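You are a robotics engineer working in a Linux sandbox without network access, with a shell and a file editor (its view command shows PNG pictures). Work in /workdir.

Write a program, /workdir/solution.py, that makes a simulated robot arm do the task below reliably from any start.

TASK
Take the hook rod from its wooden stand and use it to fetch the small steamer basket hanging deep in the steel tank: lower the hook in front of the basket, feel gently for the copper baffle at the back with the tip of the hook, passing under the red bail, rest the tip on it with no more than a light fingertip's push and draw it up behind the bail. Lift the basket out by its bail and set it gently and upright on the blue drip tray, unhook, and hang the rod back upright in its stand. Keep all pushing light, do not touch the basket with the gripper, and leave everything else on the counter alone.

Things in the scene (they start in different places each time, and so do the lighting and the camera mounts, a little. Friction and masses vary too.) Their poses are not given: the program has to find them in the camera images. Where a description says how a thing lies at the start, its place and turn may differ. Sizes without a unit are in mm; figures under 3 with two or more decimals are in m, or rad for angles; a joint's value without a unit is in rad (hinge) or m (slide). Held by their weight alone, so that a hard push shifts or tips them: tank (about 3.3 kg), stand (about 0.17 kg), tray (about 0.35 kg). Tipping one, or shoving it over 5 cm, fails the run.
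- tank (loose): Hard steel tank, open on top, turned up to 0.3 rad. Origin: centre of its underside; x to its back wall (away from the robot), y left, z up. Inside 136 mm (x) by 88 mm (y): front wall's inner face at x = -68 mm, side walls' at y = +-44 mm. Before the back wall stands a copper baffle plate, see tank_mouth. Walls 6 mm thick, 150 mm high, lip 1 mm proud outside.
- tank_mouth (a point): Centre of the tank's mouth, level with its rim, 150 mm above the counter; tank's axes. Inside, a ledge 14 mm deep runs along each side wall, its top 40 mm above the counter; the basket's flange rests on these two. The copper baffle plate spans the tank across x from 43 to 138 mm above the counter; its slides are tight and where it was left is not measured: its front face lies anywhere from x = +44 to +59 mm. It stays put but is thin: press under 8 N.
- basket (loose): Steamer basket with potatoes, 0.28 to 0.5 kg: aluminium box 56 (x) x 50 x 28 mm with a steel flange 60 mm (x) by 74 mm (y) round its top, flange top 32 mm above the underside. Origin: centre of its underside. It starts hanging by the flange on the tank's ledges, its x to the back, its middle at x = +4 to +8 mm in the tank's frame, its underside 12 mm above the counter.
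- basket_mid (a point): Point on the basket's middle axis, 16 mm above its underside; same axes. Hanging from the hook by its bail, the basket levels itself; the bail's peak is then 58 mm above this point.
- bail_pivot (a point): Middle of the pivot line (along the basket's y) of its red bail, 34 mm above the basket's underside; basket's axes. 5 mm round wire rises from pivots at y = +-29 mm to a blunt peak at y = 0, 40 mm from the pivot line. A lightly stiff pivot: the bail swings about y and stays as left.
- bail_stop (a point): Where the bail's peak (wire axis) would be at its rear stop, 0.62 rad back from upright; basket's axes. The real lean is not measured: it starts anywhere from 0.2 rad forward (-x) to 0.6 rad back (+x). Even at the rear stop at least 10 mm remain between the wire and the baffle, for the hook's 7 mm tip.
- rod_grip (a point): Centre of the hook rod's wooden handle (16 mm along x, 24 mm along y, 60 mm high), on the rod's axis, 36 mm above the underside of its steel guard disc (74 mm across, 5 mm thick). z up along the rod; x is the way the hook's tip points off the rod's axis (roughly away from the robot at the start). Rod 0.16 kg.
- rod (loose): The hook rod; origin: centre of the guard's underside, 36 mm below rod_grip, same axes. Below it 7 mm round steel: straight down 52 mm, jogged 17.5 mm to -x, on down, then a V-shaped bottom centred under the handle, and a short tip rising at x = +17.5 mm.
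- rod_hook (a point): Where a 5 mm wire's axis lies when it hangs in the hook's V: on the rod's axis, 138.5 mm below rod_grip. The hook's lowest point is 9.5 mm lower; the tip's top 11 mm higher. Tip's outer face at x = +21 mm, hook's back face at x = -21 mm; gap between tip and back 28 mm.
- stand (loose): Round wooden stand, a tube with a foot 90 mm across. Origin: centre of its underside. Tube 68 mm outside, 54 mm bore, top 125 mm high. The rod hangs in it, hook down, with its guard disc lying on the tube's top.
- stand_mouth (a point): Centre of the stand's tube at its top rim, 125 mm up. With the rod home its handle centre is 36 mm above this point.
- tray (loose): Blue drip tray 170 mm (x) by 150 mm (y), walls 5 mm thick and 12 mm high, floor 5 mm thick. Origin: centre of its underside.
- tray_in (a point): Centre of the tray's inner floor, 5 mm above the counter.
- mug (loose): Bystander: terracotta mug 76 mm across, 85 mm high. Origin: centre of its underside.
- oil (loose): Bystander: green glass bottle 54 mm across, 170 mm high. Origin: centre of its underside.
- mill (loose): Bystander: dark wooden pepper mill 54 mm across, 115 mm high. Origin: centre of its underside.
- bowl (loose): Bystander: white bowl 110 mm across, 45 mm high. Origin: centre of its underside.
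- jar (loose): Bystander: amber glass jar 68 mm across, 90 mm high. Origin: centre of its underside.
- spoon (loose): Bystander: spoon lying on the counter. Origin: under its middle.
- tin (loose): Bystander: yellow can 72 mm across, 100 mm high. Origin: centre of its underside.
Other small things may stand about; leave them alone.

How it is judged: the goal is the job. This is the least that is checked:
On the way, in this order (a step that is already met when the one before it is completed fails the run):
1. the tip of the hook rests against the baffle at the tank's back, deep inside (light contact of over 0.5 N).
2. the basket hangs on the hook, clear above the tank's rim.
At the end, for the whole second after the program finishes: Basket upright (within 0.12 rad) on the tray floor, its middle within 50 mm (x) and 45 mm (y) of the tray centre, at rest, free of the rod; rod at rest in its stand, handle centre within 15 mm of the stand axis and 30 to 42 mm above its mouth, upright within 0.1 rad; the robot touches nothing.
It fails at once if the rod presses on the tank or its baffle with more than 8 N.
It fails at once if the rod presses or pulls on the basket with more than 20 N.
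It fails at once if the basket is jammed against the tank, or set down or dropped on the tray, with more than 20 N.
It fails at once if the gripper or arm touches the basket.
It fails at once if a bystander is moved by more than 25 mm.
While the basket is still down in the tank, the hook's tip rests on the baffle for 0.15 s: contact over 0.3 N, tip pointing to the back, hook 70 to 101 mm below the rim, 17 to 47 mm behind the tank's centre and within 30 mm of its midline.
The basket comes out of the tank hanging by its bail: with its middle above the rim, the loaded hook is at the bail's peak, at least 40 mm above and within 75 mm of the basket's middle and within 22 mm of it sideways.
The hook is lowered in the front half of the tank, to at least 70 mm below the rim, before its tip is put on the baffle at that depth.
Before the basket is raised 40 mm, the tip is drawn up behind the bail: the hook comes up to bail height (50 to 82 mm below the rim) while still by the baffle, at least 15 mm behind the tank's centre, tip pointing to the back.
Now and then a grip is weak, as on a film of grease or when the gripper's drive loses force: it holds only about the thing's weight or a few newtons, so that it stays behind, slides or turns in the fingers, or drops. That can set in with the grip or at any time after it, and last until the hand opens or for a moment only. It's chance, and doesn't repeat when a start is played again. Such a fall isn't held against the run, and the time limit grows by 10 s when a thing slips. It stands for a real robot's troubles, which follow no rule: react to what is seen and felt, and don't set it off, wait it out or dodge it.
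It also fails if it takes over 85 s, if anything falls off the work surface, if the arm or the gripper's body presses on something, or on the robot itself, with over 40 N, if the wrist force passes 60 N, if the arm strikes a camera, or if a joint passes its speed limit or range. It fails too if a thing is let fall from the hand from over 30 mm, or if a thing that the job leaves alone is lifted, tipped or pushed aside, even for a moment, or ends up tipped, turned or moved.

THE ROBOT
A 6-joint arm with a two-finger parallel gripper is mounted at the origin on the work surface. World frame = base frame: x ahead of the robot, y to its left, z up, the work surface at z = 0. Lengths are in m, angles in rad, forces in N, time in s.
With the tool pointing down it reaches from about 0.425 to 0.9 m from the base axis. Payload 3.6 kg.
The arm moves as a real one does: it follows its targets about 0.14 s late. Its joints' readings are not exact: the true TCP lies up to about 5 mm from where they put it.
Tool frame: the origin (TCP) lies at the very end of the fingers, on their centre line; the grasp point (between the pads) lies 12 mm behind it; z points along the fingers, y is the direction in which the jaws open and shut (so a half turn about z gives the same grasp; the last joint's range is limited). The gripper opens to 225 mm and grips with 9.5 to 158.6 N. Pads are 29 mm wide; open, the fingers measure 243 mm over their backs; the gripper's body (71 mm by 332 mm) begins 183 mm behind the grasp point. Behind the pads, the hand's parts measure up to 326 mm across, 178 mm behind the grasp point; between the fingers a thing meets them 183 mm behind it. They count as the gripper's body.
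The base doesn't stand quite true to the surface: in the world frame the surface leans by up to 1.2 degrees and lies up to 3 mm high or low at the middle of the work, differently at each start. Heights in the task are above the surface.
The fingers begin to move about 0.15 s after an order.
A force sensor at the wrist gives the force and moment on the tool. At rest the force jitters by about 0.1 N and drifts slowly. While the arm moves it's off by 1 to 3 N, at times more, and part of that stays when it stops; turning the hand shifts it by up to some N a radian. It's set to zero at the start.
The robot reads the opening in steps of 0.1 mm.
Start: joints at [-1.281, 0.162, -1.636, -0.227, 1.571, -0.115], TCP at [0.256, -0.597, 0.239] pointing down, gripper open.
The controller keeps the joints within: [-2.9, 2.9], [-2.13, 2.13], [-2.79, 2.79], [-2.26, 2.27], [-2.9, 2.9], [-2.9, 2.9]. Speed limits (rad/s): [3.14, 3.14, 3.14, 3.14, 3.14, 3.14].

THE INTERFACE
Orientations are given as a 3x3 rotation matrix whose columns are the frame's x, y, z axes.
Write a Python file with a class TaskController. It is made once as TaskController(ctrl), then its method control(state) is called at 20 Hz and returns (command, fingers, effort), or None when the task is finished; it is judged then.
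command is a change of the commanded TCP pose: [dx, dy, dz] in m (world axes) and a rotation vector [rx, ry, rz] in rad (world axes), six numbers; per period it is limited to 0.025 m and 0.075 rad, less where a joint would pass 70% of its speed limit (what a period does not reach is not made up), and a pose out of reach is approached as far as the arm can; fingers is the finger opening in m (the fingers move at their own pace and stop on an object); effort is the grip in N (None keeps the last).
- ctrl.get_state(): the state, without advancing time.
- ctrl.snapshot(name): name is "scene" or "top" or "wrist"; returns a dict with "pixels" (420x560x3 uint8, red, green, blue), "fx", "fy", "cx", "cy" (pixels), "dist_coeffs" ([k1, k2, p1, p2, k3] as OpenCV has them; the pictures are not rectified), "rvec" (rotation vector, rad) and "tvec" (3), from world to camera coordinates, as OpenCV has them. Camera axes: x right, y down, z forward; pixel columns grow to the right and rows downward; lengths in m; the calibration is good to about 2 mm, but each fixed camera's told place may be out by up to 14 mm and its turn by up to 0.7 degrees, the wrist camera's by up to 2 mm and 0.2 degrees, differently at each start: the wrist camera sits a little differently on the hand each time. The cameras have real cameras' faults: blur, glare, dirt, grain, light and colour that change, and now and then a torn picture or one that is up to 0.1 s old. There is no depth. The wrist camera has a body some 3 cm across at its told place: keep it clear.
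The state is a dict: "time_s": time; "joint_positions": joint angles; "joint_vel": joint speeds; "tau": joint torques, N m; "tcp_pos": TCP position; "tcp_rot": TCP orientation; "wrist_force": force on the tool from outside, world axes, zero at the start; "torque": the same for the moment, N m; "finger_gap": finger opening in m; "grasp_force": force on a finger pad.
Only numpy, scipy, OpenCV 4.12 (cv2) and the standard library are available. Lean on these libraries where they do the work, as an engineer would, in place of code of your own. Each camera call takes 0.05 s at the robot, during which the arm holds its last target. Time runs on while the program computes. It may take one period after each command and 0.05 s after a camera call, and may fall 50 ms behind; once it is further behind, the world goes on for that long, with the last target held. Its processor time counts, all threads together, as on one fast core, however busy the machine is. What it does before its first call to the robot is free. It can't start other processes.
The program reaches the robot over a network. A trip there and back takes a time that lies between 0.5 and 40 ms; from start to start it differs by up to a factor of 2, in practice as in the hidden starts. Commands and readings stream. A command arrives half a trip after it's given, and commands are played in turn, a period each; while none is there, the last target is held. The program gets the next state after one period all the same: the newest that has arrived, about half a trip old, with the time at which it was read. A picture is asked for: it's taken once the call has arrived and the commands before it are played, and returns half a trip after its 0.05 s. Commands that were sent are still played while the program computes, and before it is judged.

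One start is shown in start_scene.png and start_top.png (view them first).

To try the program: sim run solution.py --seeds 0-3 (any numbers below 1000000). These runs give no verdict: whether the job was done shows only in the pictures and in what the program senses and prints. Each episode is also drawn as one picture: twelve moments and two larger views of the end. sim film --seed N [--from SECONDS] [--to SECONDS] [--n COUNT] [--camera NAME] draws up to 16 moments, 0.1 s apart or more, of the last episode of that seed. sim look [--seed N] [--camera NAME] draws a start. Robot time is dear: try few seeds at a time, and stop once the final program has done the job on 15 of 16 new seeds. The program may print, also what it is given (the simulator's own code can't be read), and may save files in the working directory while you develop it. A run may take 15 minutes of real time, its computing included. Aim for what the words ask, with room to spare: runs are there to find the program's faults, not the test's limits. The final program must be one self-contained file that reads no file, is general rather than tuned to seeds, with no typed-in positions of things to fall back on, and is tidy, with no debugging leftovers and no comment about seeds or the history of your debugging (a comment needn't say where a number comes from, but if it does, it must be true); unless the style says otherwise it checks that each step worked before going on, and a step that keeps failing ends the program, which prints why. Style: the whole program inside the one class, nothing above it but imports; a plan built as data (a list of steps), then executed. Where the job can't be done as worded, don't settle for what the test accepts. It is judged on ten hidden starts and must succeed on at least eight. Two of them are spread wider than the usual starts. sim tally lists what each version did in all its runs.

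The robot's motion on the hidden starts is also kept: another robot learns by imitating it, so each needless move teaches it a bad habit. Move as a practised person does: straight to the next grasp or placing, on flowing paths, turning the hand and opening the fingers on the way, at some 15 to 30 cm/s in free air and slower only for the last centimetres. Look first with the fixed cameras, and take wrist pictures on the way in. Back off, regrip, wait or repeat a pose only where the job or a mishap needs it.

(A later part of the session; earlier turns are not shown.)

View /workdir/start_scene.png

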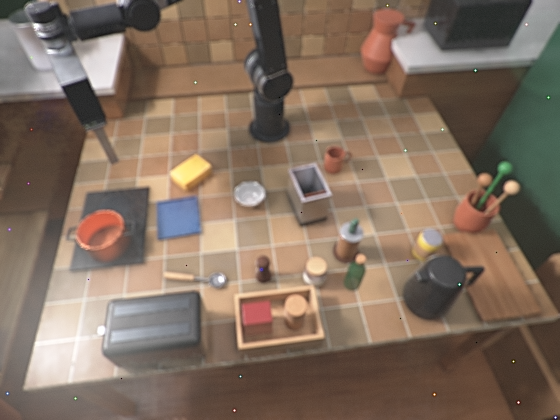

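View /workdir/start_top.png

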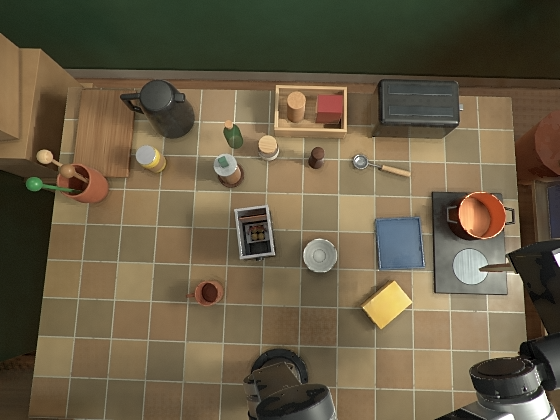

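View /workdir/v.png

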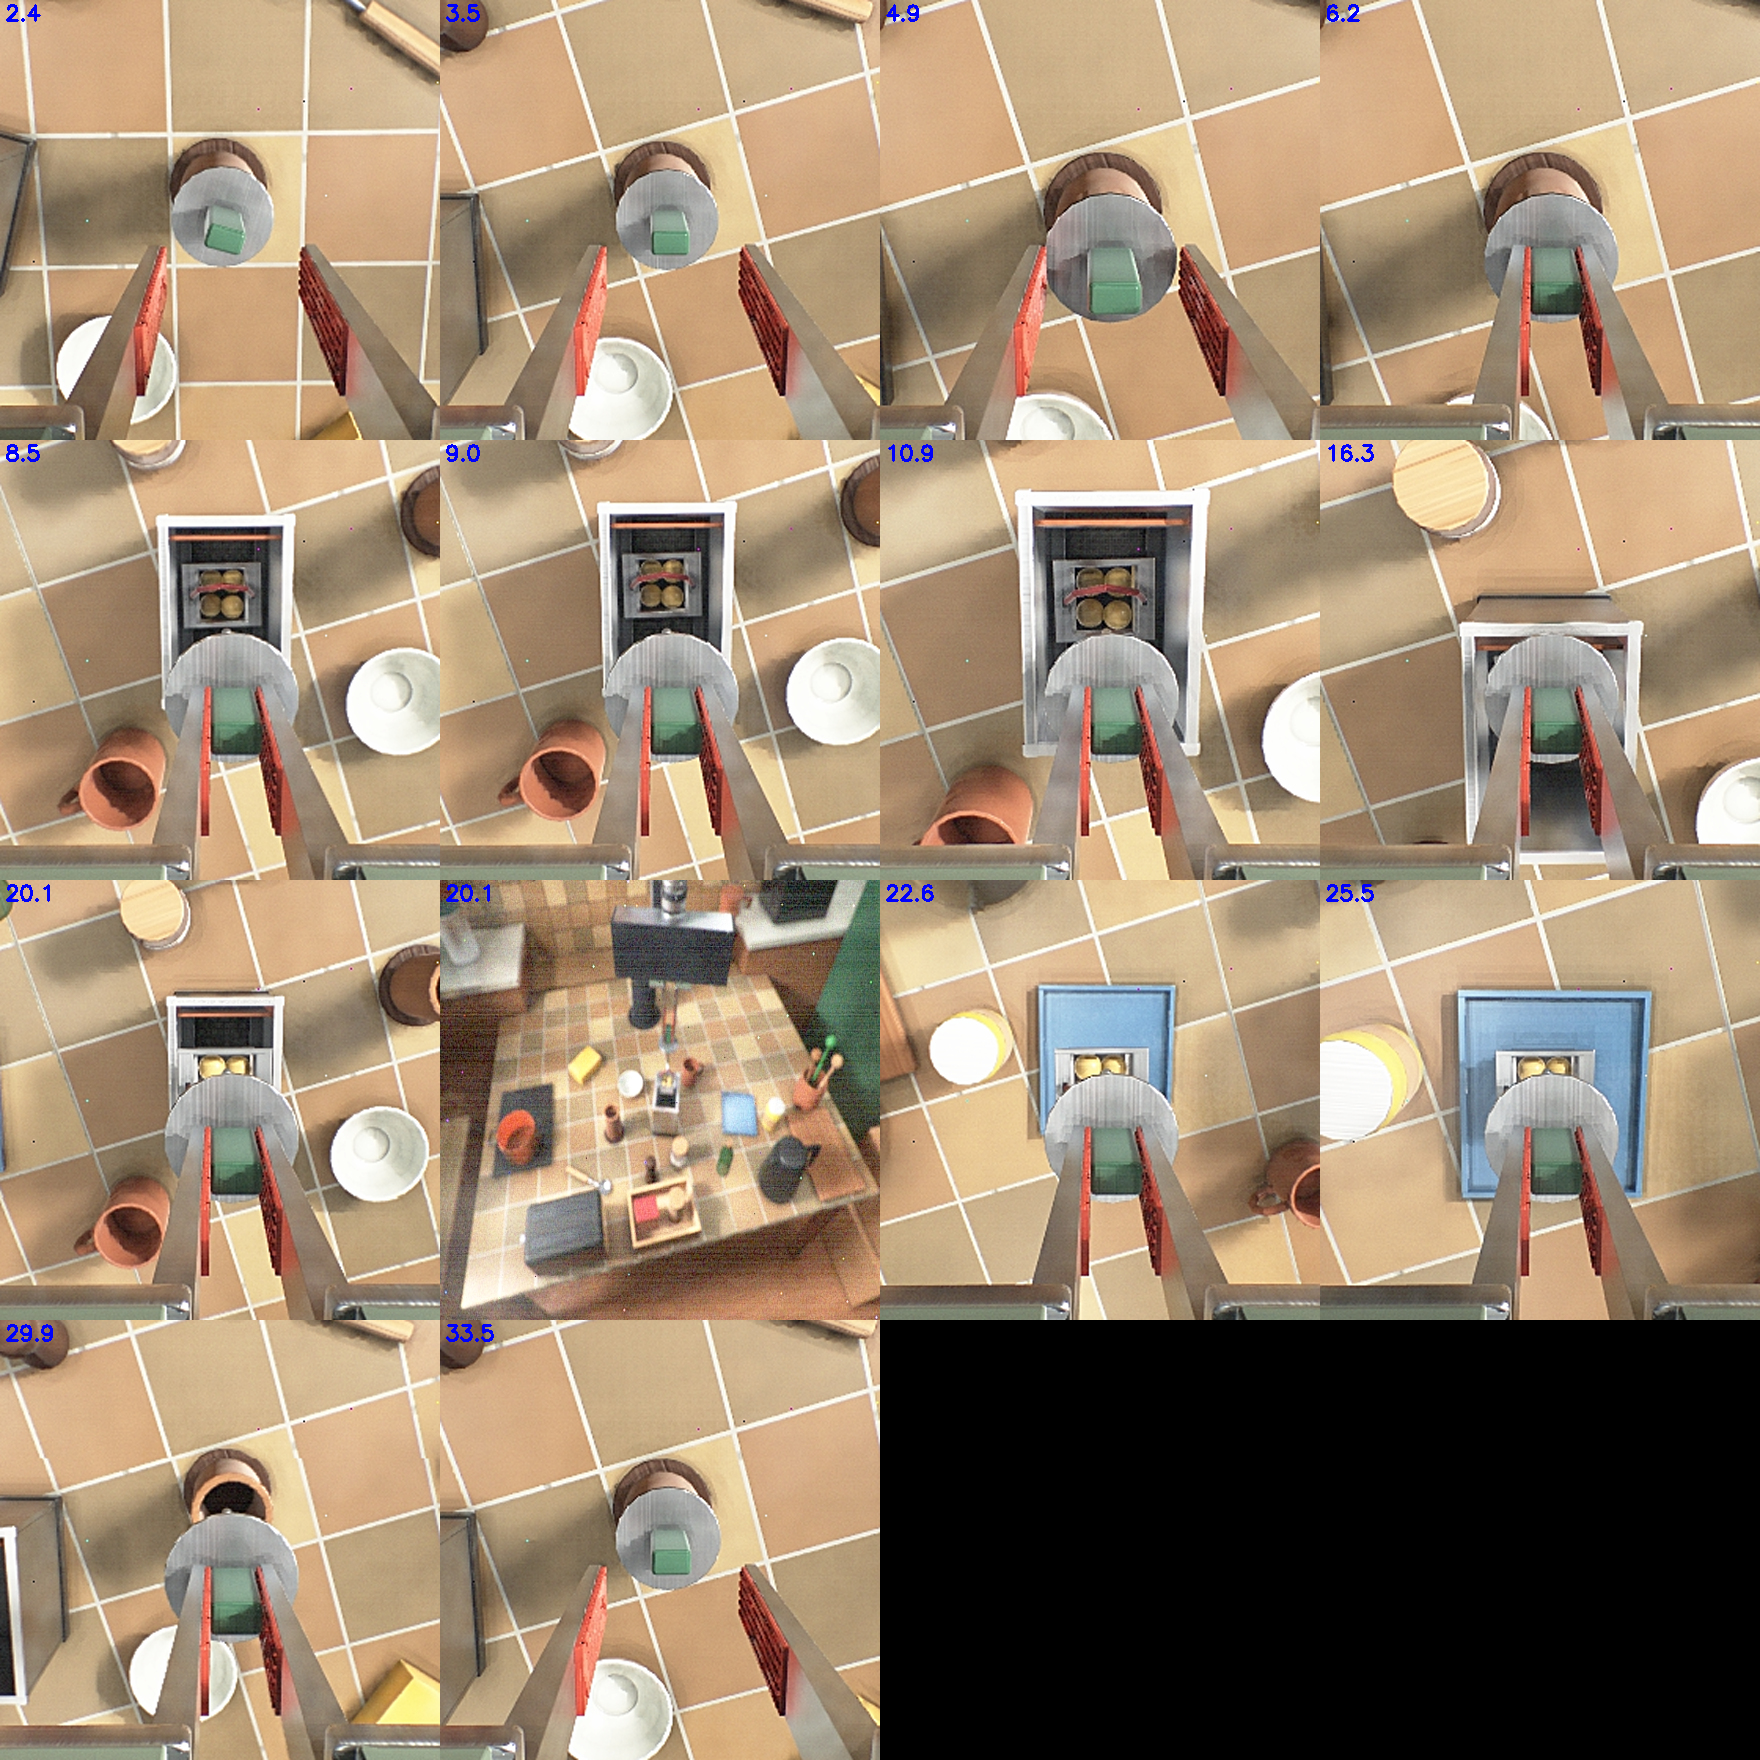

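```bash
cd /workdir; cat solution.py hooks.py > dev.py; cat >> dev.py <<'E'
    def lower_hook(s):
        s.glide(s.hook_at(s.tank, -0.041, 0, 0.058), 0.12)
        yield from s.settle(0.001)
        yield from s.wait(.2)
        pic = s.picture("wrist")
        s.tank, share = s.see_tank(pic, 0.004)
        s.note('tank', s.coords(s.tank), share)
        z=s.wrench(4); s.stroke((0,0,-.02),.005)
        while s.strokes and (s.wrench(2)-z)[2]<1.2: yield
        s.strokes=[]; s.note('RIM', s.hook_in(s.tank)*1000)
        s.glide(s.hook_at(s.tank, -0.036, 0, 0.0595), 0.05)
        yield from s.settle()
    def feel_baffle(s):
        s.glide(s.hook_at(s.tank, 0.015, 0, 0.0595), 0.05)
        yield from s.settle()
        yield from s.wait(.3)
        zero = s.wrench(2)
        s.stroke(s.tank[:3, 0] * 0.03, 0.005)
        while s.strokes and (s.wrench() - zero)[3:] @ s.tank[:3, 1]/.49 < .7: yield
        s.strokes = []
        s.note('touch', s.hook_in(s.tank)*1000)
        yield from s.wait(0.4)
E
sim run dev.py --seeds 1-8 | grep -vE '^ +[0-9.]+ [a-z_]+$|peaks|survey'
```

```text
seed 1: ran (38.03 s, 0.08 s of it while the program computed)
  printed:
    2.69 rod [ 0.6218 -0.2108  0.1234 -0.     -0.0021  0.1585] 0.8889
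    3.59 rod [ 0.6212 -0.2115  0.1217 -0.0042 -0.0039  0.1772] 0.9074
    4.88 rod [ 0.621  -0.2113  0.121  -0.0009 -0.007   0.0672] 0.8696
    6.17 pred grip [-0.0003  0.0005 -0.0174 -0.0009 -0.0056 -0.11  ]
    6.17 grip [-0.0002  0.001  -0.0161 -0.0003 -0.0037 -0.0005] 0.7925 0.0235
    8.12 tank [ 0.6377 -0.0614 -0.006   0.0024  0.0002  0.2704] 1.0
    8.12 grip [-0.0001  0.0009 -0.0161 -0.0006 -0.0061 -0.0026] 0.7547
    8.91 tank [ 0.6379 -0.0613 -0.0057  0.0035 -0.0009  0.2696] 1.0
    8.91 grip [ 0.0003  0.0006 -0.0161 -0.0011 -0.0068 -0.0046] 0.7736
    11.41 tank [ 0.638  -0.061  -0.0044  0.0034  0.0004  0.2679] 0.9916
    13.35 RIM [-40.8707  -0.7732  49.3509]
    19.85 touch [35.0125 -0.5189 60.0121]
    saved 1
seed 2: ran (37.49 s, 0.14 s of it while the program computed)
  printed:
    2.31 rod [ 0.5487 -0.3287  0.1234 -0.0039  0.0277 -0.2837] 0.75
    3.45 rod [ 0.5484 -0.3279  0.122   0.0059  0.0288 -0.2992] 0.8333
    4.89 rod [ 0.55   -0.3274  0.1205  0.0115  0.0111 -0.2858] 0.7979
    6.18 pred grip [ 0.0012  0.0017 -0.0181  0.0118  0.0125  0.0141]
    6.18 grip [-0.0002 -0.0009 -0.0161 -0.      0.0456 -0.0005] 0.7925 0.0235
    8.98 tank [ 0.4952  0.0429  0.0001 -0.0001 -0.0011 -0.2498] 0.8776
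    8.98 grip [ 0.0003 -0.001  -0.0161 -0.0001  0.0375 -0.0013] 0.6667
    9.53 tank [ 0.495   0.0426 -0.001  -0.0011 -0.0001 -0.2486] 0.8585
    9.53 grip [ 0.0004 -0.0003 -0.0162  0.0001  0.0347 -0.0019] 0.7308
    11.78 tank [ 0.4957  0.043  -0.0004 -0.0018 -0.0005 -0.2515] 0.9322
    13.32 RIM [-41.1398  -1.0653  51.9398]
    18.22 touch [27.4194 -0.491  59.9132]
    saved 3
seed 3: ran (38.11 s, 0.07 s of it while the program computed)
  printed:
    2.18 rod [ 0.575  -0.368   0.1227  0.0069 -0.0082 -0.5126] 0.8571
    3.73 rod [ 0.5749 -0.3671  0.121   0.0113 -0.0095 -0.5639] 0.787
    5.17 rod [ 0.5749 -0.3669  0.1204  0.0138 -0.0246 -0.4567] 0.7473
    6.46 pred grip [-0.0006  0.0003 -0.0173  0.0141 -0.0231  0.1072]
    6.46 grip [-0.0011 -0.0001 -0.0161  0.0004  0.0134  0.0016] 0.8113 0.0236
    9.41 tank [ 0.5511  0.0843 -0.002  -0.0003 -0.0044  0.0463] 0.9174
    9.41 grip [-0.0012 -0.0004 -0.0161  0.0007  0.0137  0.0022] 0.8235
    10.05 tank [ 0.5512  0.0843 -0.0019 -0.0005 -0.0044  0.044 ] 0.9182
    10.05 grip [-0.0006  0.0001 -0.0161  0.0008  0.0093  0.0027] 0.7692
    12.44 tank [ 0.552   0.0841 -0.0017 -0.0013 -0.0076  0.0443] 0.9833
    14.93 RIM [-41.2663  -0.5471  47.8752]
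    18.93 touch [22.1649 -0.4344 60.1838]
    saved 2
seed 4: stopped at 38.54 s: the force at the wrist passed 60 N (38.54 s, 0.08 s of it while the program computed)
  printed:
    2.64 rod [ 0.5734 -0.1901  0.1235 -0.0156  0.0163  0.0586] 0.8889
    3.24 rod [ 0.5728 -0.1903  0.1223 -0.0234  0.0056  0.1611] 0.8519
    4.63 rod [ 0.5724 -0.1906  0.1211 -0.0154  0.017   0.0217] 0.8913
    5.93 pred grip [-0.0007  0.0001 -0.0178 -0.0155  0.0184 -0.1394]
    5.93 grip [ 0.0001 -0.0006 -0.016   0.0002  0.0293 -0.0001] 0.9444 0.024
    8.07 tank [ 0.5732 -0.0001 -0.0008 -0.0007 -0.0031 -0.257 ] 0.8938
    8.07 grip [-0.003   0.0008 -0.0159  0.0002  0.0279 -0.0001] 0.2174
    8.77 tank [ 0.5732 -0.0005 -0.0003 -0.0012 -0.0038 -0.2543] 0.9722
    8.77 grip [-0.0027  0.0014 -0.016   0.0002  0.0287 -0.0001] 0.2391
    11.26 tank [ 0.573  -0.0002  0.0007  0.0006  0.0011 -0.256 ] 0.9274
    15.50 RIM [-40.6727  -0.4782  37.8178]
    24.00 touch [44.7947 -0.4329 60.0139]
seed 5: ran (41.13 s, 0.07 s of it while the program computed)
  printed:
    4.33 rod [0.5255 0.3582 0.1235 0.0075 0.0027 0.0342] 0.7685
    4.71 rod [ 0.525   0.3582  0.1224  0.0086 -0.0018  0.1456] 0.8241
    5.95 rod [ 0.5247  0.3578  0.1228  0.006  -0.0245  0.1065] 0.7363
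    7.23 pred grip [-0.0009 -0.0001 -0.0164  0.0058 -0.0224 -0.039 ]
    7.23 grip [-0.0006 -0.0006 -0.0159  0.0002  0.0094 -0.0015] 0.8148 0.0239
    9.57 tank [ 0.6237  0.0952 -0.0014  0.0002 -0.0005 -0.139 ] 0.8673
    9.57 grip [ 0.0005 -0.0003 -0.0159  0.0009 -0.0033 -0.0026] 0.8909
    10.41 tank [ 0.6236  0.0953 -0.0018  0.0005 -0.0017 -0.1346] 0.9636
    10.41 grip [ 0.0004 -0.0004 -0.0158  0.0013 -0.0114 -0.0041] 0.7593
    12.75 tank [ 0.625   0.0954 -0.0018  0.0024 -0.0079 -0.1333] 0.9667
    16.03 RIM [-41.6533  -0.3234  44.2363]
    22.08 touch [32.3642 -0.429  59.8842]
    saved 6
seed 6: ran (42.64 s, 0.14 s of it while the program computed)
  printed:
    3.86 rod [0.4862 0.2156 0.1247 0.0011 0.0153 0.0043] 0.9444
    4.30 rod [ 0.4859  0.2155  0.1242 -0.0004  0.014   0.0154] 0.8611
    5.69 rod [ 0.4855  0.2156  0.1249  0.007   0.0176 -0.0695] 0.8242
    6.98 pred grip [-0.0006  0.0003 -0.0158  0.0068  0.0186 -0.0849]
    6.98 grip [-0.0004 -0.001  -0.016   0.0001  0.0147 -0.0006] 0.8846 0.0235
    9.43 tank [ 0.4482 -0.072   0.0013  0.0003  0.0015 -0.0817] 0.7879
    9.43 grip [-0.0002 -0.0008 -0.0159  0.0005  0.0234 -0.0008] 0.7593
    9.98 tank [ 0.4475 -0.072   0.0014  0.0004  0.001  -0.079 ] 0.9717
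    9.98 grip [ 0.     -0.001  -0.0158  0.001   0.014  -0.0012] 0.7407
    12.47 tank [ 0.4444 -0.0717  0.0035 -0.      0.0037 -0.0813] 0.8739
    15.62 RIM [-34.8911   0.6595  45.1862]
    24.27 touch [44.749  -0.2442 59.9748]
    saved 4
seed 7: ran (37.78 s, 0.07 s of it while the program computed)
  printed:
    2.04 rod [ 0.5115 -0.3476  0.1235  0.0095 -0.012   0.0832] 0.6204
    2.58 rod [ 0.511  -0.3478  0.1219  0.0042 -0.0259  0.1186] 0.6574
    3.98 rod [ 0.5104 -0.3477  0.1205  0.0131  0.0003  0.032 ] 0.8065
    5.27 pred grip [-0.0008  0.0006 -0.0181  0.0133  0.0017 -0.0865]
    5.27 grip [-0.0019  0.     -0.0161 -0.0002  0.0297 -0.0027] 0.8679 0.0239
    8.47 tank [ 0.5352  0.1517  0.0037  0.0006 -0.0029 -0.1693] 0.9459
    8.47 grip [-0.0008  0.0001 -0.0161 -0.0002  0.0165 -0.0046] 0.7885
    8.87 tank [ 0.5354  0.1517  0.0026  0.0004 -0.0039 -0.1657] 0.9429
    8.87 grip [-0.0017 -0.0008 -0.0162 -0.0002  0.0204 -0.0065] 0.6981
    11.56 tank [ 0.5364  0.1516  0.0028 -0.     -0.0068 -0.166 ] 0.9748
    13.30 RIM [-41.4085  -0.1081  51.682 ]
    19.10 touch [32.3869 -0.2805 60.2981]
    saved 5
seed 8: ran (42.5 s, 0.07 s of it while the program computed)
  printed:
    4.03 rod [ 0.5017  0.2901  0.1234 -0.0029  0.0102  0.5983] 0.8286
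    5.57 rod [ 0.5015  0.2885  0.1219 -0.0056  0.0033  0.7237] 0.8519
    7.00 rod [ 0.5012  0.288   0.1205 -0.0112  0.0147  0.5981] 0.8352
    8.28 pred grip [-0.0004  0.0003 -0.018  -0.011   0.0159 -0.1256]
    8.28 grip [-0.0002 -0.0001 -0.0161 -0.0001  0.0257 -0.0018] 0.7736 0.0243
    10.57 tank [ 0.522   0.0435  0.0024 -0.0008 -0.0011  0.1639] 0.7364
    10.57 grip [ 0.0001  0.0007 -0.0161 -0.0001  0.019  -0.0039] 0.8846
    11.16 tank [ 0.5222  0.0438  0.0004 -0.001  -0.0008  0.1663] 0.8899
    11.16 grip [ 0.0003  0.0001 -0.0161  0.      0.0167 -0.0057] 0.9057
    13.54 tank [ 0.5222  0.0438  0.     -0.0033  0.0012  0.1672] 0.9333
    16.38 RIM [-40.9095  -0.7095  46.2798]
    22.73 touch [34.1442 -0.5217 60.0774]
    saved 7
seed 1 drawn, picture: /workdir/pics/film_22_1.png
seed 2 drawn, picture: /workdir/pics/film_22_2.png
seed 3 drawn, picture: /workdir/pics/film_22_3.png
seed 4 drawn, picture: /workdir/pics/film_22_4.png
seed 5 drawn, picture: /workdir/pics/film_22_5.png
seed 6 drawn, picture: /workdir/pics/film_22_6.png
seed 7 drawn, picture: /workdir/pics/film_22_7.png
seed 8 drawn, picture: /workdir/pics/film_22_8.png
8 run
```

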